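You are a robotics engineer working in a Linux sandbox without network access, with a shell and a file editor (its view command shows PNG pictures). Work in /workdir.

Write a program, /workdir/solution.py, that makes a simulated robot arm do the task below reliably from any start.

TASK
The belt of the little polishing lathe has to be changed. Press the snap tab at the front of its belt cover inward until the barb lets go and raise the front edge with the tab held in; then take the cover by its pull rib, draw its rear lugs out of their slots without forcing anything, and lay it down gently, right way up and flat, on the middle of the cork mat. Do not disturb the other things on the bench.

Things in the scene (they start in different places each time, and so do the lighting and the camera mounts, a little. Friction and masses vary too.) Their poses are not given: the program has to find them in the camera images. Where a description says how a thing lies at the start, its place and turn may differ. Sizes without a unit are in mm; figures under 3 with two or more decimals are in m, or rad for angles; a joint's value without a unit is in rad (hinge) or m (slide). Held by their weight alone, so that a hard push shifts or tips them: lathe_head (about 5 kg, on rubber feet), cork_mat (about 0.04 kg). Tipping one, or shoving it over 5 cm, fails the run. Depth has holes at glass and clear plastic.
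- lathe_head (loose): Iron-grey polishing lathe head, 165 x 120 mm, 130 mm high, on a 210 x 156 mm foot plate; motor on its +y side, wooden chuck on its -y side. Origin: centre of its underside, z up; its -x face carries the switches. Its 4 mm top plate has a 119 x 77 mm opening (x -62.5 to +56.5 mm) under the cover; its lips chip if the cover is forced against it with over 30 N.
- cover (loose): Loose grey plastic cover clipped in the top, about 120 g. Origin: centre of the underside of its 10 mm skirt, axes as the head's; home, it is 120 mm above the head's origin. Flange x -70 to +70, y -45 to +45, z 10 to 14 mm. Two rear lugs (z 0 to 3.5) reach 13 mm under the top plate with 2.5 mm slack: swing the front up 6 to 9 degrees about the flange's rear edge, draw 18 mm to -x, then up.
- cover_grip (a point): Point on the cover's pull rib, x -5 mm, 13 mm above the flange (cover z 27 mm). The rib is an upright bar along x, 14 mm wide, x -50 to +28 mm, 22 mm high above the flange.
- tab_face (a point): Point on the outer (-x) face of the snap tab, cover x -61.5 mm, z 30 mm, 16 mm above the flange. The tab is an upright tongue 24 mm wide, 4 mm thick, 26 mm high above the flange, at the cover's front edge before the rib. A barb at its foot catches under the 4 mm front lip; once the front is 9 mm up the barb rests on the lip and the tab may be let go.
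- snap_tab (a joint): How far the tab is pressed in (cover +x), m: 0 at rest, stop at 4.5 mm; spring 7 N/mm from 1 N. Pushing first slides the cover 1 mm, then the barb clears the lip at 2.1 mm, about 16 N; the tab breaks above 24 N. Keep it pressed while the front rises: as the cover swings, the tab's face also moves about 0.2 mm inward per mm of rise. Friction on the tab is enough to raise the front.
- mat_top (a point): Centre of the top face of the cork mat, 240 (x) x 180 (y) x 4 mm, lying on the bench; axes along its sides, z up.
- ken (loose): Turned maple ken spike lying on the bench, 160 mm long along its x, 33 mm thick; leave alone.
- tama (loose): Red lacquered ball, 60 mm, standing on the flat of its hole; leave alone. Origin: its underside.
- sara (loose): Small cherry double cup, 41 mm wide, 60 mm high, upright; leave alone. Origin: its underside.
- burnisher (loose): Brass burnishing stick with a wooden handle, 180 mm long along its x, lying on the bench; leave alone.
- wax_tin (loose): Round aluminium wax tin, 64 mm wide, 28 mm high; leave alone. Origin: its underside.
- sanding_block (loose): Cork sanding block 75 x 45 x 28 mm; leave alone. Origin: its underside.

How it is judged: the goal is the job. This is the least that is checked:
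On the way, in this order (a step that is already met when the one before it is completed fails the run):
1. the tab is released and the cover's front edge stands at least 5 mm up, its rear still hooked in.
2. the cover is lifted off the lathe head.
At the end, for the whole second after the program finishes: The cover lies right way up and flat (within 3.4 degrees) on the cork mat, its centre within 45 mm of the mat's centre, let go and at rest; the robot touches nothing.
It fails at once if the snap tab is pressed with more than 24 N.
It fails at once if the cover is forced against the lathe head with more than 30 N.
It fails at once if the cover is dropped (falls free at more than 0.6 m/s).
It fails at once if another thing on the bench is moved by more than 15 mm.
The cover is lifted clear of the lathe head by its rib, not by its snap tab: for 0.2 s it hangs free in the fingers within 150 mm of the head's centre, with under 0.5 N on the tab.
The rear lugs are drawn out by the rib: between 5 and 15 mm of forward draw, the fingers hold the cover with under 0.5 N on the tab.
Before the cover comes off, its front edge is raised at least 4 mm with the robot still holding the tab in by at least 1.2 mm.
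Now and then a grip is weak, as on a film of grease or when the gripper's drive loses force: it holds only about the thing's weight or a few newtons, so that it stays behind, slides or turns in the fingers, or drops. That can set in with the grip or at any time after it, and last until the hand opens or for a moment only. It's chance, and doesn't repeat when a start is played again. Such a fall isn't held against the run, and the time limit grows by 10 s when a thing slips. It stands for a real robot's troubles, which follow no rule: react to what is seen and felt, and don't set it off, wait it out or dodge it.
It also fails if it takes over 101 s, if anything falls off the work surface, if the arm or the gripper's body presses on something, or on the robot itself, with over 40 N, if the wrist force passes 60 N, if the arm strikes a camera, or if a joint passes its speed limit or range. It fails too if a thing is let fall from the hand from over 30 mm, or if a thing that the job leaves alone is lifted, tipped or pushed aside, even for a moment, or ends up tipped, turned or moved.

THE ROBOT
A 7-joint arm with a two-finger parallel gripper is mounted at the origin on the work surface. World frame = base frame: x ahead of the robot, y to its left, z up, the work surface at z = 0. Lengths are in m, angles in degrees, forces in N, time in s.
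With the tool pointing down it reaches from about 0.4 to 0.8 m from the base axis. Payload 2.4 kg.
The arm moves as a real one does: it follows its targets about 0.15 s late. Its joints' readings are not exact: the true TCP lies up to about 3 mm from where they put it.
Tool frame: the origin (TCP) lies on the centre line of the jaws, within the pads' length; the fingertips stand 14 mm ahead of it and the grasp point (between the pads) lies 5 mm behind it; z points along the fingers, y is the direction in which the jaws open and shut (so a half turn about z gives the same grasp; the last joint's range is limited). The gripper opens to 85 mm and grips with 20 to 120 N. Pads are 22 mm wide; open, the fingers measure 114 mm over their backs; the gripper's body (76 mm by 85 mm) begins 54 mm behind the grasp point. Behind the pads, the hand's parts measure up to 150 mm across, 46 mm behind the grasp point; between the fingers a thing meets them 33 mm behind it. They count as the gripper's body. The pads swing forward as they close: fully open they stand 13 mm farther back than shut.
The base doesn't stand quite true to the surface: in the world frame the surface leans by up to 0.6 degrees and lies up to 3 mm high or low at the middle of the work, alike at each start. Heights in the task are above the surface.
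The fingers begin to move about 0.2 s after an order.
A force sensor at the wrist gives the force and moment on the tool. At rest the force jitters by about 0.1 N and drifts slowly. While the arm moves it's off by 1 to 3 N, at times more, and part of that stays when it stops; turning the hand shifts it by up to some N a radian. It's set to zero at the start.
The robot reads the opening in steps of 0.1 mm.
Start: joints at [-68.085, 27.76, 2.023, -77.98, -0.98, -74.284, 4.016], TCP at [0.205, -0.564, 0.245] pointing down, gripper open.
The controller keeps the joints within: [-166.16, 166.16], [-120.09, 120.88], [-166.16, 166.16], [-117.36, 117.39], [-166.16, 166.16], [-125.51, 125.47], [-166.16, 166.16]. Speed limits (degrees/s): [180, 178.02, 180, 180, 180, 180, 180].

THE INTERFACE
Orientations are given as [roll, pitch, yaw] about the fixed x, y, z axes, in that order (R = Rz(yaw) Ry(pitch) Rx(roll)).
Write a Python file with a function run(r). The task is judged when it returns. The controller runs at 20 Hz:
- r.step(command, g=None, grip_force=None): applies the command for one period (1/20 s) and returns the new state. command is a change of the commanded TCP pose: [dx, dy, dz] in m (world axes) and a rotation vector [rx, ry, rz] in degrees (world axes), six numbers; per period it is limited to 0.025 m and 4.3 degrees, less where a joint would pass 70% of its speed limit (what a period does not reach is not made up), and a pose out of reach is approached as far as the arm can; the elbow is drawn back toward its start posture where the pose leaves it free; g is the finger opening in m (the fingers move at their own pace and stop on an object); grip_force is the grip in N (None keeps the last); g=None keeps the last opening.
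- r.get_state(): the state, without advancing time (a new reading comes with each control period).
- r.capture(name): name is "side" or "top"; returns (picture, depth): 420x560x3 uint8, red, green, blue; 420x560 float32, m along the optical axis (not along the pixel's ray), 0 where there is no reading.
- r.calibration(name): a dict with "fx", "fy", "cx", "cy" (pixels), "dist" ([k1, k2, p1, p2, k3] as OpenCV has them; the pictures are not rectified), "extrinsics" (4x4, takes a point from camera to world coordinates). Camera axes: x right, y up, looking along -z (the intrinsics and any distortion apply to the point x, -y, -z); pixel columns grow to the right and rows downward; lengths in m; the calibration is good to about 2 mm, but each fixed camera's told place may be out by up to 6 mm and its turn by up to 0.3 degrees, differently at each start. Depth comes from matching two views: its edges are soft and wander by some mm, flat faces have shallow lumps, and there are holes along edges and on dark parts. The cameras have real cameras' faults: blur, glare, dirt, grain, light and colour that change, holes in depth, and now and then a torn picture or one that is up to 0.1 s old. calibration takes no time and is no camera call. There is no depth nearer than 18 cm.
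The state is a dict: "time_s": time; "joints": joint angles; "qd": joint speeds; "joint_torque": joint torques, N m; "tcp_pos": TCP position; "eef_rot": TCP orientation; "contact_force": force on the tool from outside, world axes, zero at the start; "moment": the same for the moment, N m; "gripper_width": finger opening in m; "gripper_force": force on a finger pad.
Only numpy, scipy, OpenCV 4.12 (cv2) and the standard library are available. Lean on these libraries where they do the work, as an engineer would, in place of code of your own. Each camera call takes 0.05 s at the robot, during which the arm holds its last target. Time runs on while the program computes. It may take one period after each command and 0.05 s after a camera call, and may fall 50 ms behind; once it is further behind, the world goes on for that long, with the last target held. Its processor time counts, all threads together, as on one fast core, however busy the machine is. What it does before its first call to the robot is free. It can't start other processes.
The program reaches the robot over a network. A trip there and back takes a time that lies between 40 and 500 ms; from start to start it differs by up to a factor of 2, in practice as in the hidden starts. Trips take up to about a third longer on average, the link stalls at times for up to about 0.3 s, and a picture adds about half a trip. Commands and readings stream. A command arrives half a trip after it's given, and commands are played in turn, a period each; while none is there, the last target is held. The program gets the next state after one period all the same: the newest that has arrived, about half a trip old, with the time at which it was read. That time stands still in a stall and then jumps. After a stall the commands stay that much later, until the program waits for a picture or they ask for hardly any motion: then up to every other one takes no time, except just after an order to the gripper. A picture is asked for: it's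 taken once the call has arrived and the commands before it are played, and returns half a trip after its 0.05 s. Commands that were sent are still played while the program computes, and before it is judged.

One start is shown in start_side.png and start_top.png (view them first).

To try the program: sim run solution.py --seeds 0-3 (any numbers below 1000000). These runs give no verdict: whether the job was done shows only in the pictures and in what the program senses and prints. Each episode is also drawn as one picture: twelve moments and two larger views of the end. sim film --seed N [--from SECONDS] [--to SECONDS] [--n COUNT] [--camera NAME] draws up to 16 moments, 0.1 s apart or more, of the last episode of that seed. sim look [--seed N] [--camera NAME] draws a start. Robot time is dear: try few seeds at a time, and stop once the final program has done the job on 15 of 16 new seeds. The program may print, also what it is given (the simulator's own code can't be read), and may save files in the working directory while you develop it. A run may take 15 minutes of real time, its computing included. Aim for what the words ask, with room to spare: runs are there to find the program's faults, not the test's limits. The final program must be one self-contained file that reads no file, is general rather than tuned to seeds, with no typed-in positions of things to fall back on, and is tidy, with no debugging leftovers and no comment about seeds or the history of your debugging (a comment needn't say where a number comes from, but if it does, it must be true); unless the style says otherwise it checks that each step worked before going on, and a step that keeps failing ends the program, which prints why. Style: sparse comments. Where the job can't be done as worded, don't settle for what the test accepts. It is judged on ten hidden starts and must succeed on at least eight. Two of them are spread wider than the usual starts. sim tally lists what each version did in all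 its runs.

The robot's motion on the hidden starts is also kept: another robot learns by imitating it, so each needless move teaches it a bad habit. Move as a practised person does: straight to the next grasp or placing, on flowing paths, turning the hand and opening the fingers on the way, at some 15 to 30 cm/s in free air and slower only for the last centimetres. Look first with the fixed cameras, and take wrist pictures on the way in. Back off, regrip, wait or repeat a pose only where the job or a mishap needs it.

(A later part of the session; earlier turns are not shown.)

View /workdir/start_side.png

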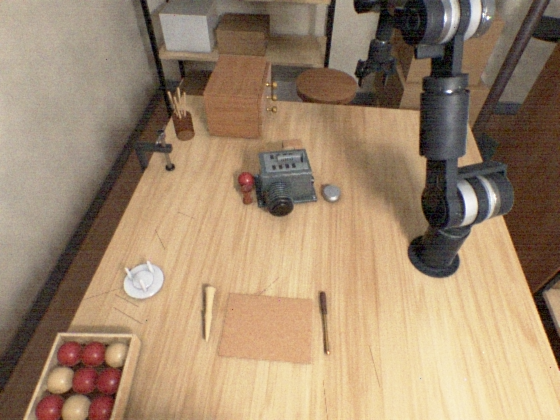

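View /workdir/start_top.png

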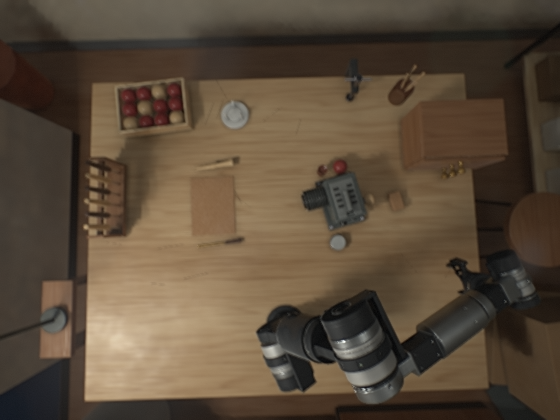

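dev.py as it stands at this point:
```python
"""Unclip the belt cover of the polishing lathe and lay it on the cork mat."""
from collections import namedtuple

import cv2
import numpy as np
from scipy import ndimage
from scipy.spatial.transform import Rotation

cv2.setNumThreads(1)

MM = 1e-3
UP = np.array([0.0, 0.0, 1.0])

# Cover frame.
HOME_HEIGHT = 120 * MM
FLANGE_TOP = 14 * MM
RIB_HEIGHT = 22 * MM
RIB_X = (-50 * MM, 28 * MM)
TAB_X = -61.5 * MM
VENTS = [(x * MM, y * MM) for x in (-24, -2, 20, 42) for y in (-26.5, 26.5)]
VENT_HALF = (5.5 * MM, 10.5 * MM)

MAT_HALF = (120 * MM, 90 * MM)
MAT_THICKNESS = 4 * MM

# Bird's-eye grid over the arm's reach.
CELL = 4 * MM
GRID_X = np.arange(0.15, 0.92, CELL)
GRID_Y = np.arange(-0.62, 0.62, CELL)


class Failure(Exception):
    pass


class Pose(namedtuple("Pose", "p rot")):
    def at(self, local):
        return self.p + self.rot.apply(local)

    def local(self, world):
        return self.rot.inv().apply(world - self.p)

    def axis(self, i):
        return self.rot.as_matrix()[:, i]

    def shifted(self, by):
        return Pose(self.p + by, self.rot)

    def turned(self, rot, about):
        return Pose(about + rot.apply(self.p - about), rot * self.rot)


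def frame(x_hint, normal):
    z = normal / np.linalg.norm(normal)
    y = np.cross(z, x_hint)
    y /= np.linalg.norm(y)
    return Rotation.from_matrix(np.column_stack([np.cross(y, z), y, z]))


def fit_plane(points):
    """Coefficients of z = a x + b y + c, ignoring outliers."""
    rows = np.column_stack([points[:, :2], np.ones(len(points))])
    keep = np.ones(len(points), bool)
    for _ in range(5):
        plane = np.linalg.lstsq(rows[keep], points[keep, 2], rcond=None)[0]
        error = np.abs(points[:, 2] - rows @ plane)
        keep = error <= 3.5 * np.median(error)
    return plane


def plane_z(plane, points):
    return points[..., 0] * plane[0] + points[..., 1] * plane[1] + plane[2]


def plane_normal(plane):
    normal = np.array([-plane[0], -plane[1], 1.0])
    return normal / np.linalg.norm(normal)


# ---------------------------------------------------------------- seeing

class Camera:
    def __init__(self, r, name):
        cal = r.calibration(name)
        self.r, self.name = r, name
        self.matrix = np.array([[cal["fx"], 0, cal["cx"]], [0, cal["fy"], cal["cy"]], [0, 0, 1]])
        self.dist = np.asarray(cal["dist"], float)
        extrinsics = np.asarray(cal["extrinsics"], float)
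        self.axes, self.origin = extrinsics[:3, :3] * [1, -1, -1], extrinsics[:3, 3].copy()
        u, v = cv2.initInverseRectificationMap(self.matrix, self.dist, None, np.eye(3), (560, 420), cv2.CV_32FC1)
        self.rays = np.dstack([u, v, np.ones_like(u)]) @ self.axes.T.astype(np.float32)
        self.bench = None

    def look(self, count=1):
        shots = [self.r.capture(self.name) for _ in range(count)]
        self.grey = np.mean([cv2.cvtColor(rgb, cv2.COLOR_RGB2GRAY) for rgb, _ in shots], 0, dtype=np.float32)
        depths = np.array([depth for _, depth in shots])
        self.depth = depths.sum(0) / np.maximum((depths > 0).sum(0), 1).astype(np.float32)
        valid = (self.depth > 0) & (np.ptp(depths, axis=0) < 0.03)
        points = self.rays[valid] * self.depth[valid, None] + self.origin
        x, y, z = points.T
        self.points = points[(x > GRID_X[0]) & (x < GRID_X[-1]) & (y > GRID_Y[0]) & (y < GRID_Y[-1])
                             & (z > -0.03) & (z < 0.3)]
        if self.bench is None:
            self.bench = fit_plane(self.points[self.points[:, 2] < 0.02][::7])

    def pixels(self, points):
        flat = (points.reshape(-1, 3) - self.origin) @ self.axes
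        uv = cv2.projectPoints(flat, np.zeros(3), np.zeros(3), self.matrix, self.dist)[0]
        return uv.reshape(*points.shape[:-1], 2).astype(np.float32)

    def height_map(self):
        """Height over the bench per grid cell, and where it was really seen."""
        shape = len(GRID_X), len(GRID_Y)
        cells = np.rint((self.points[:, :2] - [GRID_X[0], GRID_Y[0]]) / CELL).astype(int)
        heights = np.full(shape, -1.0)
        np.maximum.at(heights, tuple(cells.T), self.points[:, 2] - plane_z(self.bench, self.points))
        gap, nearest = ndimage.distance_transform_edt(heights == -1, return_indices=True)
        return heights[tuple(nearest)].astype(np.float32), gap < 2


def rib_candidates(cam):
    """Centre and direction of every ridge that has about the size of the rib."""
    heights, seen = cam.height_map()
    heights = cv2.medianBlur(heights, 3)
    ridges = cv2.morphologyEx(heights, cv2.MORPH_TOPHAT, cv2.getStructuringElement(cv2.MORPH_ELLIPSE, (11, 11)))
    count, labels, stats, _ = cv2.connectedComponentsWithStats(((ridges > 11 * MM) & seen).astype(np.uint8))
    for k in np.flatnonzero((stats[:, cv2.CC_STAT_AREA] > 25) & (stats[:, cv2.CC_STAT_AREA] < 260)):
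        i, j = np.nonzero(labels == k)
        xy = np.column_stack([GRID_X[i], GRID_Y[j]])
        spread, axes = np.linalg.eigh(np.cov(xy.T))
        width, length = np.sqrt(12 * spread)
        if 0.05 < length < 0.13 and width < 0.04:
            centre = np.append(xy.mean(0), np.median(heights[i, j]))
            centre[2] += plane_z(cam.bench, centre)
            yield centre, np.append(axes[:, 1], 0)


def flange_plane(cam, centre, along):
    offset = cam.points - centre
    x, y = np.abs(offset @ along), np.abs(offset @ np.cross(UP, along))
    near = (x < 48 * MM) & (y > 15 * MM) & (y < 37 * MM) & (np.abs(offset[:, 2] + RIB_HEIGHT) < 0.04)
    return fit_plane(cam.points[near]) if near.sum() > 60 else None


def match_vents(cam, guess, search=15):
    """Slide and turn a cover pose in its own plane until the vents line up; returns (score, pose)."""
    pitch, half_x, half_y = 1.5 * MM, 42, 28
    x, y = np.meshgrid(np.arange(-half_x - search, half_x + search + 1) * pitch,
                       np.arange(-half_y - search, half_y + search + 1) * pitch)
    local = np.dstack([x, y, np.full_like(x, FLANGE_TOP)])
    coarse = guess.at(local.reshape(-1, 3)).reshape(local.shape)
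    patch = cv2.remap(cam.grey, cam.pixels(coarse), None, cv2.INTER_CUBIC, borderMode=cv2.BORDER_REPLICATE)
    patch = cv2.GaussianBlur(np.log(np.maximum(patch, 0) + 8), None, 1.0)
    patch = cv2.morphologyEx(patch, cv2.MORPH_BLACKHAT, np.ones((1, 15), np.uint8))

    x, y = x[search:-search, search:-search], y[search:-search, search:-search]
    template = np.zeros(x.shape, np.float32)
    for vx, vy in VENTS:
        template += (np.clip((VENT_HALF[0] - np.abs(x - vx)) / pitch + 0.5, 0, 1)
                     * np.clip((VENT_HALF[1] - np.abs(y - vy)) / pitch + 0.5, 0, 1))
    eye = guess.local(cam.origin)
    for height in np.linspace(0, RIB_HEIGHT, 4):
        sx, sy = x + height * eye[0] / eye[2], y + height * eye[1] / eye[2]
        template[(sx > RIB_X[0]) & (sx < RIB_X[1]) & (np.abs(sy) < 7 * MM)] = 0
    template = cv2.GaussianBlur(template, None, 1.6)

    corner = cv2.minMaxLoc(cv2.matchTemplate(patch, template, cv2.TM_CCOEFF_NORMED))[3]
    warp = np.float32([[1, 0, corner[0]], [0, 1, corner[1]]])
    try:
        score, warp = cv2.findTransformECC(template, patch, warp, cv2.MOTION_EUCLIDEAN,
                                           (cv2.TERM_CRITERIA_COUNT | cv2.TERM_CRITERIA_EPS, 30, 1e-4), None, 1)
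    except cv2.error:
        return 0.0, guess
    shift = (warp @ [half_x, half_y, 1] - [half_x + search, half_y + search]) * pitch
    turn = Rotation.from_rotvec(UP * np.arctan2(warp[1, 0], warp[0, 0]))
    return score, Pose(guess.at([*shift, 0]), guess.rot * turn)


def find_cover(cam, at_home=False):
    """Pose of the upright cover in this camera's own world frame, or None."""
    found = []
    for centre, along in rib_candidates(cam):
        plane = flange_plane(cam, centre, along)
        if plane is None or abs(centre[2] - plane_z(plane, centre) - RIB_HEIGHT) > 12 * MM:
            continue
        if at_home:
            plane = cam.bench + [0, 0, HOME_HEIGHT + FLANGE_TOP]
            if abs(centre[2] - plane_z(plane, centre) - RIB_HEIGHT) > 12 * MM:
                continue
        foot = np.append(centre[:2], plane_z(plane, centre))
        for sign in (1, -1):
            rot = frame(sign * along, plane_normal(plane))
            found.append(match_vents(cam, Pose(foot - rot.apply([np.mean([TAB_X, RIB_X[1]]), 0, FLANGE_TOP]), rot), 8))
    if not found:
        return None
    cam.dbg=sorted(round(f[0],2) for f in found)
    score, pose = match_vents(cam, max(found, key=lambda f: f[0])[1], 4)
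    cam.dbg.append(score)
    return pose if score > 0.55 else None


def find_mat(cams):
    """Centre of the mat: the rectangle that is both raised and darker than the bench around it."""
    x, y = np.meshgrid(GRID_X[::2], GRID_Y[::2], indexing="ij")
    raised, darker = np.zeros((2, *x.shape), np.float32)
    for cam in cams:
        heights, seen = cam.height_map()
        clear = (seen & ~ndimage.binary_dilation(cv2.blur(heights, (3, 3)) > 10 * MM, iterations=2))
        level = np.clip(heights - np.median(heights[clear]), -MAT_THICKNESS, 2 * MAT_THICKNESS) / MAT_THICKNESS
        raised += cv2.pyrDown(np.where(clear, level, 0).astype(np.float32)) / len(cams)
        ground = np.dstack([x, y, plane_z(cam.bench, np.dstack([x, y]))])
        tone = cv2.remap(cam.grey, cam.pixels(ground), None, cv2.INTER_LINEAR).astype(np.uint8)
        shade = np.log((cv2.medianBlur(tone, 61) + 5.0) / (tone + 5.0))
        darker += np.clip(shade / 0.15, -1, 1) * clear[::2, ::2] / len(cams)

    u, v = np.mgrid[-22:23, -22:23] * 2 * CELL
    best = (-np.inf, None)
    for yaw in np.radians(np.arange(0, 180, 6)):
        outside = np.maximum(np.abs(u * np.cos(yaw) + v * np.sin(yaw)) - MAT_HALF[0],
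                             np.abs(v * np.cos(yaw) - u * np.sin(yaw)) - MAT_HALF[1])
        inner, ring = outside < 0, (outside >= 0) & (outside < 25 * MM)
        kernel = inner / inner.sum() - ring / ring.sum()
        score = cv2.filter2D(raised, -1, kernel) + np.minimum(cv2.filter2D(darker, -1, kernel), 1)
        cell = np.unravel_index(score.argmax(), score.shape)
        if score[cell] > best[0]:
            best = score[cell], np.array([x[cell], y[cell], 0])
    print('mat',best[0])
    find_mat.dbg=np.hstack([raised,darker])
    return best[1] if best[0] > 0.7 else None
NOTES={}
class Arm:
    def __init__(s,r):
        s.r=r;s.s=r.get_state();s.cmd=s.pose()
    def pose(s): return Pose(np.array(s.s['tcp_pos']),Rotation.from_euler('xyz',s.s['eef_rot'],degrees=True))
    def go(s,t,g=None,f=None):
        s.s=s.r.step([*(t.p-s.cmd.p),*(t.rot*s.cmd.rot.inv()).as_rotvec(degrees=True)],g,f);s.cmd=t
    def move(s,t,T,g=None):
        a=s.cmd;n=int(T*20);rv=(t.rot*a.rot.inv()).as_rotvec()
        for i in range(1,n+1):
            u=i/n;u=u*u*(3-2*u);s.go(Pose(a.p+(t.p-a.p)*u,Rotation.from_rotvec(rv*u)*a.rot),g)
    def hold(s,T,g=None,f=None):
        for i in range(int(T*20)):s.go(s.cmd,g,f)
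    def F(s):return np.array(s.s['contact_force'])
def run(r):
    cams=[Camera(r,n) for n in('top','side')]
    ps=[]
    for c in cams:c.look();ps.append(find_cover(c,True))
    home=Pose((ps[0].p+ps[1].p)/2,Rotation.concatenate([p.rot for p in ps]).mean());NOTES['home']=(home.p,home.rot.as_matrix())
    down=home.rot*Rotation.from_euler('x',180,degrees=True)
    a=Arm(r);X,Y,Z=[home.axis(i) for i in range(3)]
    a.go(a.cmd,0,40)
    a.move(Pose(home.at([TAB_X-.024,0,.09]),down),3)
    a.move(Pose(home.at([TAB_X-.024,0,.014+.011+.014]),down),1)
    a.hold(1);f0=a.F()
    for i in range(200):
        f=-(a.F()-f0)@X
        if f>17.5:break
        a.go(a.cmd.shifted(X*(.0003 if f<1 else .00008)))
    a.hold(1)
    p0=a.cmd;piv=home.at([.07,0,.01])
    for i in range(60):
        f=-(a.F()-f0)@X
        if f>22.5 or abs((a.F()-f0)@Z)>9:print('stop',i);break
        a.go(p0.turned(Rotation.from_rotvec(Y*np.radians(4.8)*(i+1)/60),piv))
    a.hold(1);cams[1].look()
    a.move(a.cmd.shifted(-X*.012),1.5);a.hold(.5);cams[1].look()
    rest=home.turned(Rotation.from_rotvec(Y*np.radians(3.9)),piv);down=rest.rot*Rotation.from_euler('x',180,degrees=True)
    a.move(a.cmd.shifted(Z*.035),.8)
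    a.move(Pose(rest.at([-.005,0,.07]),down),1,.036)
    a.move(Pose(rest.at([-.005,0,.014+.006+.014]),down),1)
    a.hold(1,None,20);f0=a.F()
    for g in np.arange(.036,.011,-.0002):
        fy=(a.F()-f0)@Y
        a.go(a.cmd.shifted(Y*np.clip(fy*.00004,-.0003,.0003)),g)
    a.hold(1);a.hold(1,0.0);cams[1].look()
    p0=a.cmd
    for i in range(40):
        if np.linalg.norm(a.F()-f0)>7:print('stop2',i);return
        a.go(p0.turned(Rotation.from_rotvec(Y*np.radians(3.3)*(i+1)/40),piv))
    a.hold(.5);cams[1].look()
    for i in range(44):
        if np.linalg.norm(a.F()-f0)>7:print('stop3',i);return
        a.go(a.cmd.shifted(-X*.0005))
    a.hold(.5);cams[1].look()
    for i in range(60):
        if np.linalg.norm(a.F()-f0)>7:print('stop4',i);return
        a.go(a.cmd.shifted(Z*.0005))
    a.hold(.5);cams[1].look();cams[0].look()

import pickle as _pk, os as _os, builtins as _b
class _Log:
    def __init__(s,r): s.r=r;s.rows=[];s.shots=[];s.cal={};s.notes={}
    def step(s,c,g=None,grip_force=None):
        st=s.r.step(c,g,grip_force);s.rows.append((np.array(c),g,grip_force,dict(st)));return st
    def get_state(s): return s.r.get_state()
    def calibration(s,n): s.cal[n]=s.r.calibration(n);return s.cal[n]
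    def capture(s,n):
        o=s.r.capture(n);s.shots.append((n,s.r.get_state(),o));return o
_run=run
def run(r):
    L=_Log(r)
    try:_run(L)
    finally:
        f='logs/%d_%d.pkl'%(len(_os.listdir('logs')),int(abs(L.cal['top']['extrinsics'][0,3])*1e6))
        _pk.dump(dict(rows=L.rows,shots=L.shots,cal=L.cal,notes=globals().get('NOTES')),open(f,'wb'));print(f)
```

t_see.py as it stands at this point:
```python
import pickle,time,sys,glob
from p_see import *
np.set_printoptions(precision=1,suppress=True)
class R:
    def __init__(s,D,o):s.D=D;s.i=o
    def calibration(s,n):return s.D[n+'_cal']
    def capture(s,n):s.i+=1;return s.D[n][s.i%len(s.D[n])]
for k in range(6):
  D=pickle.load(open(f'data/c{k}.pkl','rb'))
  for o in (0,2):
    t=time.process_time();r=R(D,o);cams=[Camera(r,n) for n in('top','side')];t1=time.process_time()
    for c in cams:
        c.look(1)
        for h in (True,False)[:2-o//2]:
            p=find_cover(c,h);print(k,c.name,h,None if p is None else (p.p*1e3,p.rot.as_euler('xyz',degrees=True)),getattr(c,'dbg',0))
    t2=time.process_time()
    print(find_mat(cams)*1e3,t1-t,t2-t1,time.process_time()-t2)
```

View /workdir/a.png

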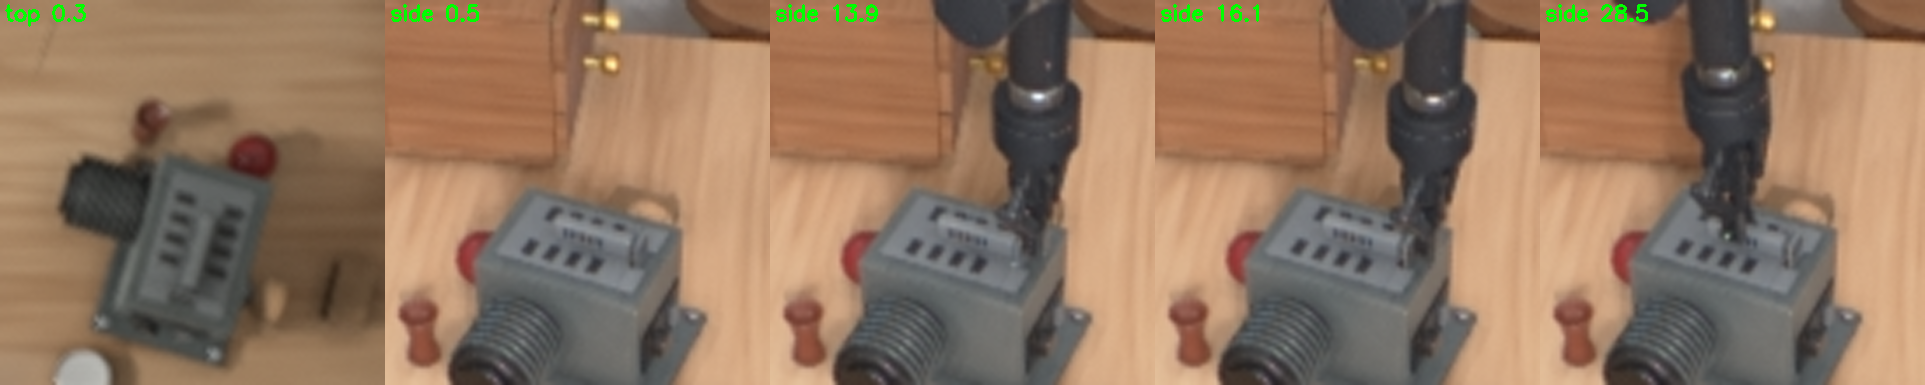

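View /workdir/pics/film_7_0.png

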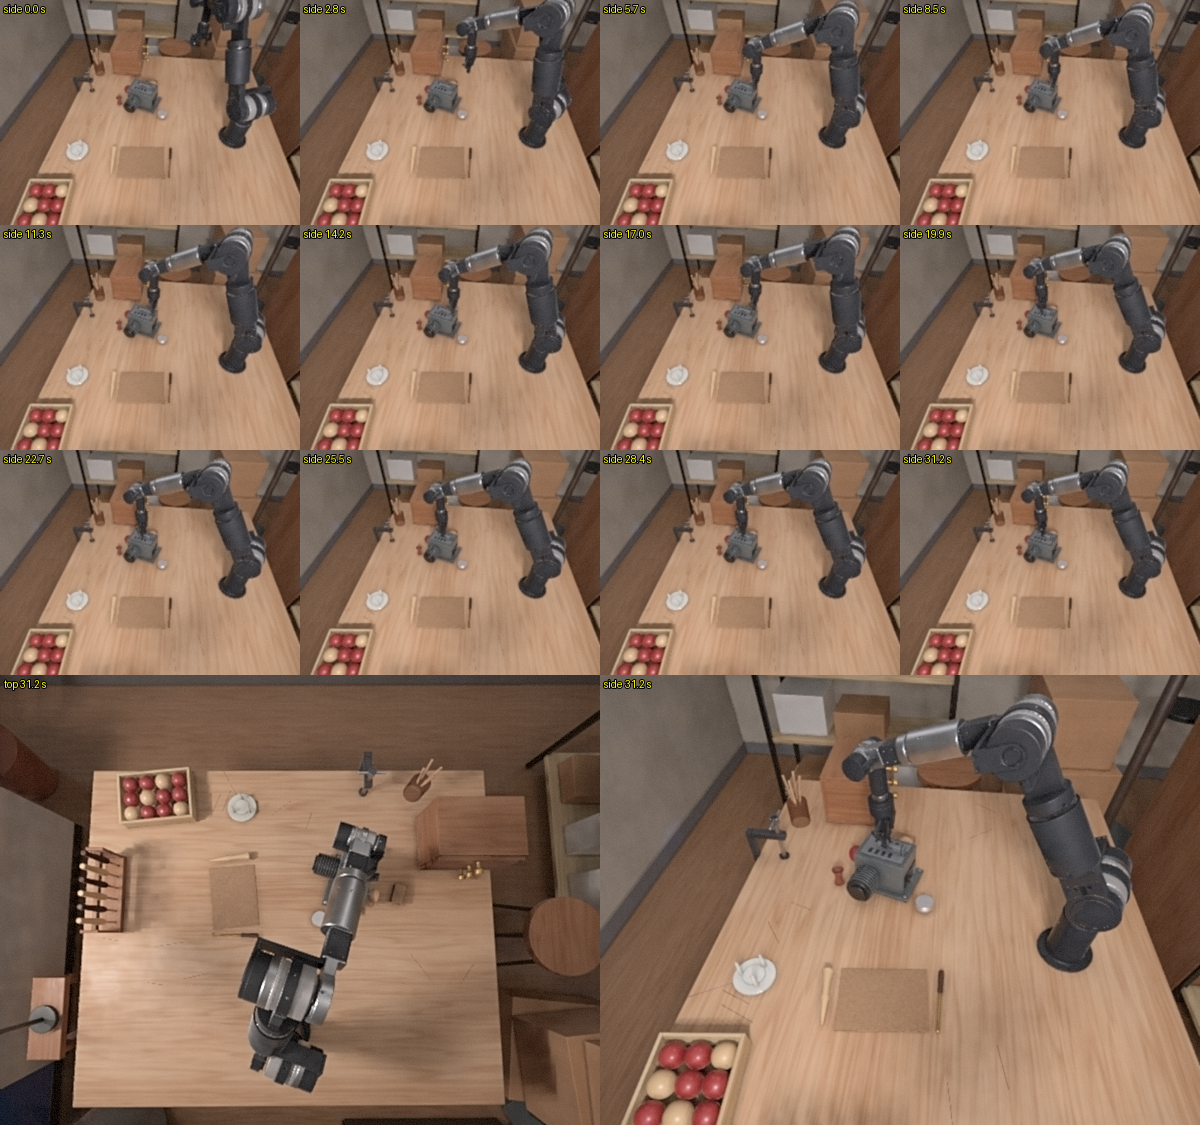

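```bash
cd /workdir; cat > solution.py <<'E'
"""Unclip the belt cover of the polishing lathe and lay it on the cork mat."""
from collections import namedtuple

import cv2
import numpy as np
from scipy import ndimage
from scipy.spatial.transform import Rotation

cv2.setNumThreads(1)

MM = 1e-3
DT = 0.05
UP = np.array([0.0, 0.0, 1.0])

# The cover, in its own frame.
HOME_HEIGHT = 120 * MM
FLANGE_TOP = 14 * MM
RIB_HEIGHT = 22 * MM
RIB_WIDTH = 14 * MM
RIB_X = (-50 * MM, 28 * MM)
GRIP_X = -5 * MM
TAB_X = -61.5 * MM
HINGE = np.array([70, 0, 10]) * MM
VENTS = [(x * MM, y * MM) for x in (-24, -2, 20, 42) for y in (-26.5, 26.5)]
VENT_HALF = (5.5 * MM, 10.5 * MM)

# Pitch of the cover about its hinge, in degrees.
RAISED, RESTING, SWUNG = 5.0, 3.9, 7.2
DRAW = 19 * MM
LUGS_OUT = 15.5 * MM
PRESS_FORCE = 19.5

MAT_HALF = (120 * MM, 90 * MM)
MAT_THICKNESS = 4 * MM

FINGERTIP = 14 * MM
PAD_HALF = 11 * MM
GRIP_FORCE = 25.0
OPEN = 50 * MM
POINT_DOWN = Rotation.from_euler("x", 180, degrees=True)
LAG_PERIODS = 6

# Bird's-eye grid over the arm's reach.
CELL = 4 * MM
GRID_X = np.arange(0.15, 0.92, CELL)
GRID_Y = np.arange(-0.62, 0.62, CELL)


class Failure(Exception):
    """The job cannot go on."""


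class Mishap(Exception):
    """A step went wrong; the cover has to be looked for and taken again."""


class StillLatched(Mishap):
    pass


class Pose(namedtuple("Pose", "p rot")):
    def at(self, local):
        return self.p + self.rot.apply(local)

    def local(self, world):
        return self.rot.inv().apply(world - self.p)

    def axis(self, i):
        return self.rot.as_matrix()[:, i]

    def shifted(self, by):
        return Pose(self.p + by, self.rot)

    def times(self, other):
        return Pose(self.at(other.p), self.rot * other.rot)

    def relative(self, other):
        return Pose(self.local(other.p), self.rot.inv() * other.rot)


def swung(cover, degrees):
    """The cover with its front raised about the flange's rear edge."""
    turn = Rotation.from_euler("y", degrees, degrees=True)
    return cover.times(Pose(HINGE - turn.apply(HINGE), turn))


def hand_on(cover, x, tip_height):
    """Tool pose square to the cover, its fingertips tip_height above the flange."""
    return cover.times(Pose(np.array([x, 0, FLANGE_TOP + tip_height + FINGERTIP]), POINT_DOWN))


def frame(x_hint, normal):
    y = np.cross(normal, x_hint)
    y /= np.linalg.norm(y)
    return Rotation.from_matrix(np.column_stack([np.cross(y, normal), y, normal]))


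def fit_plane(points):
    """Coefficients of z = a x + b y + c, ignoring outliers."""
    rows = np.column_stack([points[:, :2], np.ones(len(points))])
    keep = np.ones(len(points), bool)
    for _ in range(5):
        plane = np.linalg.lstsq(rows[keep], points[keep, 2], rcond=None)[0]
        error = np.abs(points[:, 2] - rows @ plane)
        keep = error <= 3.5 * np.median(error)
    return plane


def plane_z(plane, points):
    return points[..., 0] * plane[0] + points[..., 1] * plane[1] + plane[2]


def plane_normal(plane):
    normal = np.array([-plane[0], -plane[1], 1.0])
    return normal / np.linalg.norm(normal)


def ease(seconds):
    """Fractions from 0 to 1, one per period, starting and ending gently."""
    u = np.linspace(0, 1, max(round(seconds / DT), 1) + 1)[1:]
    return u * u * (3 - 2 * u)


# ---------------------------------------------------------------- seeing

class Camera:
    def __init__(self, r, name):
        cal = r.calibration(name)
        self.r, self.name = r, name
        self.matrix = np.array([[cal["fx"], 0, cal["cx"]], [0, cal["fy"], cal["cy"]], [0, 0, 1]])
        self.dist = np.asarray(cal["dist"], float)
        extrinsics = np.asarray(cal["extrinsics"], float)
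        self.axes, self.origin = extrinsics[:3, :3] * [1, -1, -1], extrinsics[:3, 3]
        u, v = cv2.initInverseRectificationMap(self.matrix, self.dist, None, np.eye(3), (560, 420), cv2.CV_32FC1)
        self.rays = np.dstack([u, v, np.ones_like(u)]) @ self.axes.T.astype(np.float32)
        self.bench = None

    def look(self):
        rgb, self.depth = self.r.capture(self.name)
        self.grey = cv2.cvtColor(rgb, cv2.COLOR_RGB2GRAY).astype(np.float32)

    def survey(self):
        """Look, and map the height over the bench in every grid cell."""
        self.look()
        valid = self.depth > 0
        points = self.rays[valid] * self.depth[valid, None] + self.origin
        x, y, z = points.T
        self.points = points[(x > GRID_X[0]) & (x < GRID_X[-1]) & (y > GRID_Y[0]) & (y < GRID_Y[-1])
                             & (z > -0.03) & (z < 0.22)]
        self.bench = fit_plane(self.points[self.points[:, 2] < 0.02][::7])
        cells = np.rint((self.points[:, :2] - [GRID_X[0], GRID_Y[0]]) / CELL).astype(int)
        heights = np.full((len(GRID_X), len(GRID_Y)), -1.0)
        np.maximum.at(heights, tuple(cells.T), self.points[:, 2] - plane_z(self.bench, self.points))
        gap, nearest = ndimage.distance_transform_edt(heights == -1, return_indices=True)
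        self.heights, self.seen = heights[tuple(nearest)].astype(np.float32), gap < 2

    def project(self, points):
        """Pixel coordinates and depth of an array of world points."""
        ahead = (points - self.origin) @ self.axes
        uv = cv2.projectPoints(ahead.reshape(-1, 3), np.zeros(3), np.zeros(3), self.matrix, self.dist)[0]
        return uv.reshape(*points.shape[:-1], 2).astype(np.float32), ahead[..., 2]


def rib_candidates(cam):
    """Centre and direction of every ridge that has about the size of the rib."""
    heights = cv2.medianBlur(cam.heights, 3)
    ridges = cv2.morphologyEx(heights, cv2.MORPH_TOPHAT, cv2.getStructuringElement(cv2.MORPH_ELLIPSE, (11, 11)))
    _, labels, stats, _ = cv2.connectedComponentsWithStats(((ridges > RIB_HEIGHT / 2) & cam.seen).astype(np.uint8))
    for k in np.flatnonzero((stats[:, cv2.CC_STAT_AREA] > 25) & (stats[:, cv2.CC_STAT_AREA] < 260)):
        i, j = np.nonzero(labels == k)
        xy = np.column_stack([GRID_X[i], GRID_Y[j]])
        spread, axes = np.linalg.eigh(np.cov(xy.T))
        if 0.05 ** 2 < 12 * spread[1] < 0.13 ** 2 and 12 * spread[0] < 0.04 ** 2:
            centre = xy.mean(0)
            yield np.append(centre, np.median(heights[i, j]) + plane_z(cam.bench, centre)), np.append(axes[:, 1], 0)


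def flange_plane(cam, centre, along):
    offset = cam.points - centre
    x, y = np.abs(offset @ along), np.abs(offset @ np.cross(UP, along))
    near = (x < 48 * MM) & (y > 15 * MM) & (y < 37 * MM) & (np.abs(offset[:, 2] + RIB_HEIGHT) < 0.04)
    return fit_plane(cam.points[near]) if near.sum() > 60 else None


def match_vents(cam, guess, reach):
    """Slide and turn a cover pose in its own plane until the vents line up; returns (score, pose)."""
    pitch, half = 1.5 * MM, np.array([42, 28])
    margin = round(reach / pitch)
    x, y = np.meshgrid(*(np.arange(-n, n + 1) * pitch for n in half + margin))
    local = np.dstack([x, y, np.full_like(x, FLANGE_TOP)])
    uv, depth = cam.project(guess.at(local.reshape(-1, 3)).reshape(local.shape))
    patch = cv2.remap(cam.grey, uv, None, cv2.INTER_CUBIC, borderMode=cv2.BORDER_REPLICATE)
    patch = cv2.GaussianBlur(np.log(np.maximum(patch, 0) + 8), None, 1.0)
    patch = cv2.morphologyEx(patch, cv2.MORPH_BLACKHAT, np.ones((1, 15), np.uint8))
    hidden = cv2.remap(cam.depth, uv, None, cv2.INTER_NEAREST) < depth - 14 * MM
    visible = ~ndimage.binary_dilation(ndimage.binary_opening(hidden, iterations=2), iterations=2)
    patch *= visible

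    x, y = x[margin:-margin, margin:-margin], y[margin:-margin, margin:-margin]
    template = np.zeros(x.shape, np.float32)
    for vx, vy in VENTS:
        template += (np.clip((VENT_HALF[0] - np.abs(x - vx)) / pitch + 0.5, 0, 1)
                     * np.clip((VENT_HALF[1] - np.abs(y - vy)) / pitch + 0.5, 0, 1))
    template = cv2.GaussianBlur(template, None, 1.6)

    weight, square = visible.astype(np.float32), np.ones_like(template)
    overlap = cv2.matchTemplate(patch, template, cv2.TM_CCORR)
    energy = cv2.matchTemplate(patch ** 2, square, cv2.TM_CCORR) * cv2.matchTemplate(weight, template ** 2, cv2.TM_CCORR)
    corner = cv2.minMaxLoc(overlap / np.sqrt(np.maximum(energy, 1e-3)))[3]
    warp = np.float32([[1, 0, corner[0]], [0, 1, corner[1]]])
    try:
        score, warp = cv2.findTransformECC(
            template, patch, warp, cv2.MOTION_EUCLIDEAN,
            (cv2.TERM_CRITERIA_COUNT | cv2.TERM_CRITERIA_EPS, 30, 1e-4), visible.astype(np.uint8), 1)
    except cv2.error:
        return 0.0, guess
    shift = (warp @ [*half, 1] - half - margin) * pitch
    turn = Rotation.from_rotvec(UP * np.arctan2(warp[1, 0], warp[0, 0]))
    return score, guess.times(Pose(np.append(shift, 0), turn))


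def find_cover(cam, at_home=False):
    """Pose of the upright cover as this camera has it, or None."""
    found = [(0.0, None)]
    for centre, along in rib_candidates(cam):
        plane = cam.bench + [0, 0, HOME_HEIGHT + FLANGE_TOP] if at_home else flange_plane(cam, centre, along)
        if plane is None or abs(centre[2] - plane_z(plane, centre) - RIB_HEIGHT) > 12 * MM:
            continue
        foot = np.append(centre[:2], plane_z(plane, centre))
        for sign in (1, -1):
            rot = frame(sign * along, plane_normal(plane))
            guess = Pose(foot - rot.apply([(TAB_X + RIB_X[1]) / 2, 0, FLANGE_TOP]), rot)
            found.append(match_vents(cam, guess, 15 * MM))
    score, pose = max(found, key=lambda match: match[0])
    print('DBG find', cam.name, sorted(round(f[0], 2) for f in found)[-3:])
    return pose if score > 0.62 else None


def find_mat(cams):
    """Centre of the mat: the rectangle that is both raised and darker than the bench around it."""
    x, y = np.meshgrid(GRID_X[::2], GRID_Y[::2], indexing="ij")
    raised, darker = np.zeros((2, *x.shape), np.float32)
    for cam in cams:
        clear = cam.seen & ~ndimage.binary_dilation(cv2.blur(cam.heights, (3, 3)) > 10 * MM, iterations=2)
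        level = np.clip((cam.heights - np.median(cam.heights[clear])) / MAT_THICKNESS, -1, 2)
        raised += cv2.pyrDown(level * clear) / len(cams)
        uv, _ = cam.project(np.dstack([x, y, plane_z(cam.bench, np.dstack([x, y]))]))
        tone = cv2.remap(cam.grey, uv, None, cv2.INTER_LINEAR).astype(np.uint8)
        shade = np.log((cv2.medianBlur(tone, 61) + 5.0) / (tone + 5.0))
        darker += np.clip(shade / 0.15, -1, 1) * clear[::2, ::2] / len(cams)

    u, v = np.mgrid[-22:23, -22:23] * 2 * CELL
    best = (-np.inf, None)
    for yaw in np.radians(np.arange(0, 180, 6)):
        outside = np.maximum(np.abs(u * np.cos(yaw) + v * np.sin(yaw)) - MAT_HALF[0],
                             np.abs(v * np.cos(yaw) - u * np.sin(yaw)) - MAT_HALF[1])
        inner, ring = outside < 0, (outside >= 0) & (outside < 25 * MM)
        kernel = inner / inner.sum() - ring / ring.sum()
        rise = cv2.filter2D(raised, -1, kernel)
        score = np.where(rise > 0.3, rise + np.minimum(cv2.filter2D(darker, -1, kernel), 1), 0)
        cell = np.unravel_index(score.argmax(), score.shape)
        if score[cell] > best[0]:
            best = score[cell], np.array([x[cell], y[cell]])
    print('DBG mat', best)
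    return best[1] if best[0] > 0.55 else None


# ---------------------------------------------------------------- moving

def rounded_path(points, radii):
    """Points 1 mm apart along a polyline whose corners are rounded off."""
    parts = [points[:1]]
    u = np.linspace(0, 1, 40)[:, None]
    for before, corner, after, radius in zip(points, points[1:], points[2:], radii):
        start = parts[-1][-1]
        enter = corner + (before - corner) * min(radius, np.linalg.norm(start - corner)) / max(
            np.linalg.norm(before - corner), 1e-6)
        leave = corner + (after - corner) * min(radius / max(np.linalg.norm(after - corner), 1e-6), 0.75)
        parts.append((1 - u) ** 2 * enter + 2 * u * (1 - u) * corner + u ** 2 * leave)
    path = np.vstack(parts + [points[-1:]])
    along = np.append(0, np.cumsum(np.linalg.norm(np.diff(path, axis=0), axis=1)))
    even = np.linspace(0, along[-1], int(along[-1] / MM) + 3)
    return np.column_stack([np.interp(even, along, column) for column in path.T]), even


class Arm:
    def __init__(self, r):
        self.r = r
        self.state = r.get_state()
        self.target = Pose(self.position, Rotation.from_euler("xyz", self.state["eef_rot"], degrees=True))
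        self.readings = [np.array(self.state["contact_force"])]
        self.zero = np.zeros(3)
        self.backlog = 0.0

    @property
    def position(self):
        return np.array(self.state["tcp_pos"])

    @property
    def width(self):
        return self.state["gripper_width"]

    @property
    def force(self):
        return np.mean(self.readings[-2:], 0) - self.zero

    @property
    def lag(self):
        """Periods until a command shows in the readings; a stall of the link adds to it for a while."""
        return LAG_PERIODS + round(self.backlog)

    def tare(self, first=-5, last=None):
        self.zero = np.median(self.readings[first:last], 0)

    def send(self, pose, width=None):
        turn = (pose.rot * self.target.rot.inv()).as_rotvec(degrees=True)
        before = self.state["time_s"]
        self.state = self.r.step([*(pose.p - self.target.p), *turn], width, GRIP_FORCE)
        self.target = pose
        self.readings.append(np.array(self.state["contact_force"]))
        self.backlog = min(self.backlog + 1, 10) if self.state["time_s"] == before else max(self.backlog - 0.1, 0)

    def set_width(self, width):
        """Move the fingers and wait until they are most of the way there."""
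        for _ in range(30):
            self.send(self.target, width)
            if abs(self.width - width) < 0.5 * width:
                return
        raise Failure("the fingers do not open")

    def glide(self, via, radii, goal, speed=0.25, gentle=(0.04, 0.04), turn=(0.0, 0.85), width=None, watch=None):
        """Flow through the via points to the goal, starting and ending at the gentle speeds."""
        start = self.target
        path, along = rounded_path(np.array([start.p, *via, goal.p]), radii)
        length = max(along[-1], 1e-6)
        rotation = (goal.rot * start.rot.inv()).as_rotvec()
        speed = min(speed, 0.6 * length * (turn[1] - turn[0]) / max(np.linalg.norm(rotation), 1e-6))
        bend = np.linalg.norm(np.gradient(np.gradient(path, axis=0), axis=0), axis=1) / (length / len(path)) ** 2
        limit = np.minimum(speed, np.sqrt(0.8 / np.maximum(bend, 1e-6)))
        limit = np.minimum(limit, gentle[0] + 5 * np.maximum(along - 4 * MM, 0))
        limit = np.minimum(limit, gentle[1] + 4 * np.maximum(length - along - 4 * MM, 0))
        ramp = 2 * 0.7 * along
        limit = np.sqrt(np.minimum(np.minimum.accumulate(limit ** 2 - ramp) + ramp,
                                   np.minimum.accumulate((limit ** 2 + ramp)[::-1])[::-1] - ramp))
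        times = np.append(0, np.cumsum(np.diff(along) / np.maximum(limit[1:], 1e-4)))
        for s in np.interp(np.linspace(0, times[-1], int(times[-1] / DT) + 2)[1:], times, along):
            u = np.clip((s / length - turn[0]) / (turn[1] - turn[0]), 0, 1)
            point = np.array([np.interp(s, along, column) for column in path.T])
            self.send(Pose(point, Rotation.from_rotvec(rotation * u * u * (3 - 2 * u)) * start.rot), width)
            if watch and watch(length - s):
                return

    def jolt(self):
        """Change of force over the last half second, which the sensor's slow drift hardly enters."""
        return np.mean(self.readings[-2:], 0) - np.median(self.readings[-14:][:6], 0)


class Give:
    """Offset of the target that brings the contact force to the wanted one, allowing for the lag."""

    def __init__(self, arm, rot, mm_per_newton, speed, want=(0, 0, 0), slack=0.0):
        self.arm, self.rot, self.want, self.slack = arm, rot, np.array(want), np.array(slack)
        self.compliance, self.limit = np.array(mm_per_newton) * MM, np.array(speed) * DT
        self.offsets = [np.zeros(3)] * 20

    @property
    def force(self):
        return self.rot.inv().apply(self.arm.force)

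    def update(self):
        excess = self.force - self.want
        excess -= np.clip(excess, -self.slack, self.slack)
        goal = self.offsets[-self.arm.lag] + self.compliance * excess
        self.offsets.append(self.offsets[-1] + np.clip(0.4 * (goal - self.offsets[-1]), -self.limit, self.limit))
        return self.rot.apply(self.offsets[-1])


# ---------------------------------------------------------------- the job

class Job:
    def __init__(self, r):
        self.top, self.side = self.cams = Camera(r, "top"), Camera(r, "side")
        self.survey()
        self.arm = Arm(r)
        self.start = self.arm.target

    def survey(self):
        """Find the cover and the mat; the two cameras' errors are averaged."""
        for _ in range(4):
            for cam in self.cams:
                cam.survey()
            views = [find_cover(cam, at_home=True) for cam in self.cams]
            mat = find_mat(self.cams)
            if mat is not None and None not in views and np.linalg.norm(views[0].p - views[1].p) < 0.03:
                break
        else:
            raise Failure("the cameras do not show both the cover on the lathe head and the mat")
        centre = np.mean([view.p for view in views], 0)
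        self.bench = np.mean([cam.bench for cam in self.cams], 0)
        # The bench is known to be near z = 0 mid-work, so half of what is read there is taken as camera error.
        self.bench[2] -= plane_z(self.bench, (centre[:2] + mat) / 2) / 2
        centre[2] = plane_z(self.bench, centre) + HOME_HEIGHT
        self.home = Pose(centre, frame(views[0].axis(0) + views[1].axis(0), plane_normal(self.bench)))
        self.mat = np.append(mat, plane_z(self.bench, mat) + MAT_THICKNESS)
        self.seen_home = dict(zip(self.cams, views))
        NOTES['home'] = (self.home.p, self.home.rot.as_matrix())

    def as_seen(self, cam, pose):
        return self.seen_home[cam].times(self.home.relative(pose))

    def as_felt(self, cam, pose):
        return self.home.times(self.seen_home[cam].relative(pose))

    def sight(self, expected, reach):
        """Where the side camera shows the cover in the frame of the expected pose, or None."""
        for _ in range(2):
            self.side.look()
            guess = self.as_seen(self.side, expected)
            score, pose = match_vents(self.side, guess, reach)
            print('DBG sight', round(self.arm.state['time_s'], 1), round(score, 2), (guess.local(pose.p) * 1e3).round(1), guess.relative(pose).rot.as_rotvec(degrees=True)[2].round(1))
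            if score > 0.6:
                return guess.local(pose.p)
        return None

    def watch_for_knock(self, _):
        if np.linalg.norm(self.arm.jolt()) > 8:
            raise Mishap("the hand knocked against something")

    def check_hold(self):
        if self.arm.width < RIB_WIDTH - 4 * MM:
            raise Mishap("the cover slipped out of the fingers")

    def reach(self, goal, width):
        """Travel over everything on the bench and come down along the tool's axis."""
        here = self.arm.target.p
        level = self.home.p[2] + 0.1
        above = goal.p - goal.axis(2) * 0.06
        via, radii = [above], [0.04]
        if above[2] < level - 5 * MM:
            via, radii = [np.append(above[:2], level), above], [0.06, 0.04]
        if np.linalg.norm(above[:2] - here[:2]) < 0.03:
            via, radii = [above] if here[2] > above[2] else [], [0.04]
        else:
            middle = (here + via[0]) / 2
            if np.linalg.norm(middle[:2] - here[:2]) > 0.15 and np.linalg.norm(middle[:2]) < 0.46:
                middle[:2] *= 0.49 / np.linalg.norm(middle[:2])
                via, radii = [middle, *via], [0.4, *radii]
            if here[2] < level - 5 * MM:
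                via, radii = [np.append(here[:2], level), *via], [0.04, *radii]
        self.arm.glide(via, radii, goal, speed=0.28, gentle=(0.04, 0.025), width=width, watch=self.watch_for_knock)

    def press_tab(self):
        """Creep up to the tab with the side of the shut fingers and press it in."""
        arm, forward, up = self.arm, self.home.axis(0), self.home.axis(2)
        start = arm.target
        for count in range(80):
            if count <= 6:
                arm.tare()
            elif -arm.force @ forward > 2.5:
                break
            lead = (arm.target.p - arm.position) @ forward
            arm.send(arm.target.shifted(forward * np.clip(5.5 * MM - lead, 0, 0.015 * DT)))
            if (arm.position - start.p) @ forward > 28 * MM:
                raise Failure("the fingers did not meet the tab")
        else:
            raise Failure("the arm does not reach the tab")
        arm.tare(-11, -4)

        # The arm yields to the push and dips with it, so the target leads forward and a little upward.
        touch = (arm.position - start.p) @ forward - (-arm.force @ forward) * 0.16 * MM
        pressed = start.shifted(forward * (touch + 7.2 * MM) + up * 1.3 * MM)
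        begin = arm.target
        for u in np.linspace(0, 1, 7)[1:]:
            arm.send(begin.shifted((pressed.p - begin.p) * u))
        for _ in range(arm.lag - 1):
            arm.send(pressed)
        give = Give(arm, self.home.rot, (0.38, 0, 0.08), (3 * MM, 0, 2 * MM), want=(-PRESS_FORCE, 0, 2))
        for _ in range(60):
            arm.send(pressed.shifted(give.update()))
            if abs(give.force[0] + PRESS_FORCE) < 1.3 and give.force[2] < 5:
                break
        else:
            raise Failure("the force on the tab does not settle")
        face = self.home.local(arm.position)[0] + PAD_HALF + give.force[0] * 0.16 * MM
        print('DBG face', round((face - TAB_X) * 1e3, 1), give.force.round(1), arm.state['time_s'])
        self.home = self.home.shifted(forward * (face - TAB_X - 1 * MM))
        return pressed, give

    def unclip(self):
        """Raise the front by the pressed tab, then let the barb down on the lip."""
        arm = self.arm
        self.reach(hand_on(self.home, TAB_X - PAD_HALF - 13 * MM, 11 * MM), 0.0)
        pressed, give = self.press_tab()
        on_tab = self.home.relative(pressed)
        give.limit[2] = 0
        caught = False
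        for u in [*ease(1.1), 1, 1, 1]:
            arm.send(swung(self.home, RAISED * u).times(on_tab).shifted(give.update()))
            caught = give.force[2] < -6
            if caught:
                break
        held_in = -give.force[0] > PRESS_FORCE - 3.5
        back = arm.target.shifted(self.home.rot.apply([-9 * MM, 0, -2.5 * MM]))
        arm.glide([], [], back, speed=0.02, gentle=(0.015, 0.02))
        arm.glide([], [], back.shifted(-self.home.axis(0) * 5 * MM), speed=0.02, gentle=(0.02, 0.015), width=OPEN)
        if caught or not held_in:
            raise StillLatched("the barb did not let go")
        arm.set_width(OPEN)
        self.sight(swung(self.home, RESTING), 9 * MM)
        return swung(self.home, RESTING)

    def grasp(self, cover):
        """Shut the fingers on the rib, letting the hand centre itself on it."""
        arm, start = self.arm, self.arm.target
        give = Give(arm, cover.rot, (0, 0.35, 0.08), (0, 0.012, 0.004), slack=(0, 0.4, 1.0))
        settled = 0
        for count in range(70):
            if count <= 7:
                arm.tare(-4)
            width = 34 * MM - count * 1.5 * MM
            arm.send(start.shifted(give.update() if count > 7 else 0), width if width > 10 * MM else 0.0)
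            if arm.width < RIB_WIDTH - 4 * MM:
                raise Mishap("the fingers missed the rib")
            closed = arm.width < RIB_WIDTH + 1.5 * MM and arm.state["gripper_force"] > 0.6 * GRIP_FORCE
            settled = settled + 1 if closed and abs(give.force[1]) < 1.5 and abs(give.force[2]) < 3 else 0
            if settled == 2:
                print('DBG grasp', (give.offsets[-1] * 1e3).round(1), arm.state['time_s'])
                return cover.shifted(cover.axis(1) * give.offsets[-1][1])
        raise Mishap("the grip on the rib is not firm")

    def draw_out(self, cover):
        """Swing the gripped cover up about its rear edge and draw the lugs out of their slots."""
        arm, forward = self.arm, self.home.axis(0)
        in_hand = cover.relative(arm.target)
        to_draw = DRAW + self.home.local(cover.at(HINGE))[0] - HINGE[0]
        give = Give(arm, self.home.rot, (0, 0.3, 0.08), (0, 0.005, 0.003), want=(0, 0, -0.7), slack=(0, 1.0, 2.5))
        swing, draw = ease(0.8), ease(0.4 + to_draw / 0.025)
        for count in range(len(swing) + len(draw)):
            angle = (SWUNG - RESTING) * swing[min(count, len(swing) - 1)]
            drawn = to_draw * draw[count - len(swing)] if count >= len(swing) else 0
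            moved = swung(cover, angle).shifted(-forward * drawn)
            arm.send(moved.times(in_hand).shifted(give.update()))
            self.check_hold()
            if give.force[2] < -7 and count < len(swing) + 3:
                raise StillLatched("the front of the cover does not rise")
            if np.linalg.norm(give.force) > 9:
                raise Mishap("the lugs do not come out freely")
        offset = self.sight(moved, 24 * MM)
        if offset is None or offset[0] > DRAW - LUGS_OUT:
            raise Mishap("the cover did not follow the hand out of its slots")
        return moved.shifted(moved.axis(0) * offset[0])

    def lay_down(self, cover):
        """Lift the gripped cover, carry it to the mat and set it down by touch."""
        arm, normal = self.arm, plane_normal(self.bench)
        in_hand = cover.relative(arm.target)
        laid = Pose(self.mat, frame(cover.axis(0), normal))
        goal = laid.times(in_hand)
        start = arm.target.p
        far = np.linalg.norm(goal.p[:2] - start[:2])
        level = max(self.home.p[2], cover.p[2]) + 55 * MM if far > 0.08 else cover.p[2] + 25 * MM
        level += start[2] - cover.p[2]

        def watch(remaining):
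            self.check_hold()
            if remaining < 0.04 and arm.jolt()[2] > 2.5:
                return True
            if np.linalg.norm(arm.jolt()) > 6:
                raise Mishap("the cover caught on something")
            return False

        arm.glide([np.append(start[:2], level), np.append(goal.p[:2], level)], [0.028, min(0.1, far / 3)],
                  goal.shifted(normal * 4 * MM), gentle=(0.02, 0.015), turn=(0.1, 0.7), watch=watch)
        arm.tare(-9, -2)
        start = arm.target
        give = Give(arm, laid.rot, (0, 0, 0.1), (0, 0, 0.006), want=(0, 0, 3))
        for _ in range(100):
            self.check_hold()
            early = (arm.position - goal.p) @ normal > 6 * MM
            # Touching early means that the cover has turned in the fingers: lean on it until it lies flat.
            firm = 7 if early else 2
            if give.force[2] > firm:
                break
            if (arm.position - goal.p) @ normal < -10 * MM:
                raise Mishap("the cover did not meet the mat")
            lead = (arm.position - arm.target.p) @ normal
            arm.send(arm.target.shifted(-normal * np.clip((4 if early else 1.2) * MM - lead, 0, 0.007 * DT)))
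        print('DBG touch', round((arm.position - goal.p) @ normal * 1e3, 1), give.force.round(1), arm.state['time_s'])
        self.let_go(70 * MM)
        offset = self.sight(laid, 24 * MM)
        if offset is None or np.linalg.norm(offset) > 15 * MM:
            raise Mishap("the cover is not seen lying where it was put")

    def let_go(self, rise):
        arm = self.arm
        arm.set_width(40 * MM)
        arm.glide([], [], arm.target.shifted(-arm.target.axis(2) * rise), speed=0.2)

    def look_for_cover(self):
        """Find the cover again, swinging the arm aside while it is in the way."""
        arm = self.arm
        for _ in range(4):
            for cam in (self.side, self.top):
                cam.survey()
                pose = find_cover(cam)
                if pose is not None:
                    return self.as_felt(cam, pose)
            here = arm.target.p
            bearing = max(np.arctan2(here[1], here[0]) - 0.5, np.arctan2(self.start.p[1], self.start.p[0]))
            aside = np.array([0.5 * np.cos(bearing), 0.5 * np.sin(bearing), self.home.p[2] + 0.16])
            arm.glide([np.append(here[:2], aside[2])], [0.05], Pose(aside, self.home.rot * POINT_DOWN),
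                      watch=self.watch_for_knock)
        raise Failure("the cover is nowhere to be seen right way up")

    def is_laid(self, cover):
        offset = cover.p - self.mat
        return np.linalg.norm(offset[:2]) < 25 * MM and abs(offset[2]) < 6 * MM and cover.axis(2)[2] > 0.99

    def remove_latched(self):
        cover = self.unclip()
        # The open fingers pass on either side of the tab.
        self.arm.glide([], [], hand_on(cover, GRIP_X, 7 * MM), speed=0.15, watch=self.watch_for_knock)
        centred = self.grasp(cover)
        self.home = self.home.shifted(centred.p - cover.p)
        self.lay_down(self.draw_out(centred))

    def retake(self):
        cover = self.look_for_cover()
        print('DBG retake', (self.home.local(cover.p) * 1e3).round(1), self.home.relative(cover).rot.as_rotvec(degrees=True).round(1))
        if self.is_laid(cover):
            return
        if cover.axis(2)[2] < np.cos(np.radians(40)):
            raise Failure("the cover lies too steeply to be taken by its rib")
        shift = self.home.local(cover.at(HINGE)) - HINGE
        hooked = (-DRAW - 4 * MM < shift[0] < 5 * MM and abs(shift[1]) < 7 * MM and abs(shift[2]) < 7 * MM
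                  and cover.axis(0) @ self.home.axis(0) > 0.98)
        if hooked:
            cover = swung(self.home, RESTING).shifted(self.home.axis(0) * max(shift[0], -DRAW))
        grip = hand_on(cover, GRIP_X, 7 * MM)
        if grip.axis(0)[:2] @ grip.p[:2] < 0:
            grip = Pose(grip.p, grip.rot * Rotation.from_euler("z", 180, degrees=True))
        self.reach(grip, 40 * MM)
        cover = self.grasp(cover)
        self.lay_down(self.draw_out(cover) if hooked else cover)

    def carry_out(self):
        step = self.remove_latched
        for _ in range(5):
            try:
                return step()
            except Mishap as mishap:
                print(f"{self.arm.state['time_s']:.1f} s: {mishap}")
                unclipped = step == self.retake or not isinstance(mishap, StillLatched)
                step = self.remove_latched if isinstance(mishap, StillLatched) else self.retake
                self.let_go(70 * MM)
        raise Failure("the cover could not be moved in five tries")


NOTES = {}
def run(r):
    try:
        Job(r).carry_out()
        print("The cover lies on the mat.")
    except (Failure, Mishap) as reason:
        print(f"Stopped: {reason}")
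E
cat > dev.sh <<'E'
cat solution.py p_log.py > dev.py; sim run dev.py --seeds $1
E
cat > t_see.py <<'E'
import pickle,time,sys,glob
from solution import *
np.set_printoptions(precision=1,suppress=True)
class R:
    def __init__(s,D,o):s.D=D;s.i=o
    def calibration(s,n):return s.D[n+'_cal']
    def capture(s,n):s.i+=1;return s.D[n][s.i%len(s.D[n])]
for k in range(6):
    D=pickle.load(open(f'data/c{k}.pkl','rb'))
    t=time.process_time();r=R(D,0);cams=[Camera(r,n) for n in('top','side')];t1=time.process_time()
    for c in cams:
        c.survey();p=find_cover(c,True);print(k,c.name,None if p is None else (p.p*1e3,p.rot.as_euler('xyz',degrees=True)))
    t2=time.process_time()
    print(find_mat(cams)*1e3,t1-t,t2-t1,time.process_time()-t2)
E
python t_see.py && sh dev.sh 0
```

```text
DBG find top [0.0, 0.27, 0.94]
0 top (array([586.2, 238.2, 124.6]), array([ 0.2, -0. ,  2.3]))
DBG find side [0.0, 0.34, 0.93]
0 side (array([586. , 240.8, 125.4]), array([ 0.1, -0.1,  2.9]))
DBG mat (np.float32(1.5457379), array([ 0.6, -0.2]))
[ 582. -212.] 0.08607710000000002 0.06291046199999994 0.06413457400000011
DBG find top [0.0, 0.37, 0.88]
1 top (array([ 618.2, -159.4,  119.4]), array([  0.5,  -0. , -14.3]))
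DBG find side [0.0, 0.39, 0.93]
1 side (array([ 619.7, -154.2,  118.9]), array([  0.7,  -0.1, -13.4]))
DBG mat (np.float32(1.5801061), array([0.6, 0.3]))
[550. 276.] 0.08356050700000006 0.06336763299999992 0.07124942199999995
DBG find top [0.0, 0.38, 0.94]
2 top (array([ 559.1, -230.8,  124.8]), array([  0.5,   0.2, -17. ]))
DBG find side [0.0, 0.43, 0.96]
2 side (array([ 553.7, -233.4,  114.4]), array([  0.5,   0.4, -16.1]))
DBG mat (np.float32(1.4466703), array([0.5, 0.2]))
[510. 220.] 0.08429476700000005 0.06410228400000006 0.06677207799999985
DBG find top [0.0, 0.43, 0.97]
3 top (array([548.3, 296.5, 124.8]), array([ 0.8, -0.1, 15.4]))
DBG find side [0.0, 0.34, 0.91]
3 side (array([553.1, 283.5, 118. ]), array([ 0.4,  0.1, 15.7]))
DBG mat (np.float32(1.2659714), array([ 0.5, -0.1]))
[486. -52.] 0.07835449100000003 0.06290606199999993 0.06812874900000021
DBG find top [0.0, 0.29, 0.92]
4 top (array([ 598.6, -106. ,  118.8]), array([  0.4,   0.2, -14.9]))
DBG find side [0.0, 0.41, 0.95]
4 side (array([ 604.3, -107.9,  113.3]), array([  0.6,   0.3, -14.4]))
DBG mat (np.float32(1.6868188), array([0.5, 0.2]))
[526. 164.] 0.07907052200000009 0.06257071299999994 0.06809888799999997
DBG find top [0.0, 0.25, 0.93]
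5 top (array([491.6, 271.1, 122.2]), array([ 0.5,  0.1, -7.5]))
DBG find side [0.0, 0.37, 0.93]
5 side (array([491.5, 271.2, 124.5]), array([ 0.6,  0. , -7.3]))
DBG mat (np.float32(0.96626395), array([ 0.5, -0.1]))
[502. -76.] 0.08198077599999998 0.0720702740000001 0.06848241899999996
seed 0: ran (27.02 s, 0.3 s of it while the program computed)
  peaks (forces smoothed over 0.04 s; joint_speed as a share of its limit): {'wrist_N': 20.6, 'joint_speed': 0.16}
  printed:
    DBG find top [0.0, 0.39, 0.94]
    DBG find side [0.0, 0.43, 0.97]
    DBG mat (np.float32(1.3238437), array([0.51, 0.22]))
    DBG face -0.2 [-18.9   1.5   5. ] 6.4417
    DBG sight 8.8 0.92 [ 1.  -0.6 -0. ] 1.0
    9.1 s: the hand knocked against something
    DBG find side [0.37, 0.38, 0.9]
    DBG retake [ 0.7 -1.4  5. ] [-3.2  3.   0.4]
    DBG grasp [ 0.  -0.3  0. ] 12.8833
    DBG sight 14.9 0.95 [0.4 1.1 0. ] -0.4
    DBG touch 0.4 [-0.   0.2  0.1] 24.1167
    DBG sight 25.4 0.93 [ 0.6  2.7 -0. ] -0.3
    The cover lies on the mat.
    logs/1_377839.pkl
seed 0 drawn, picture: /workdir/pics/film_8_0.png
1 run
```

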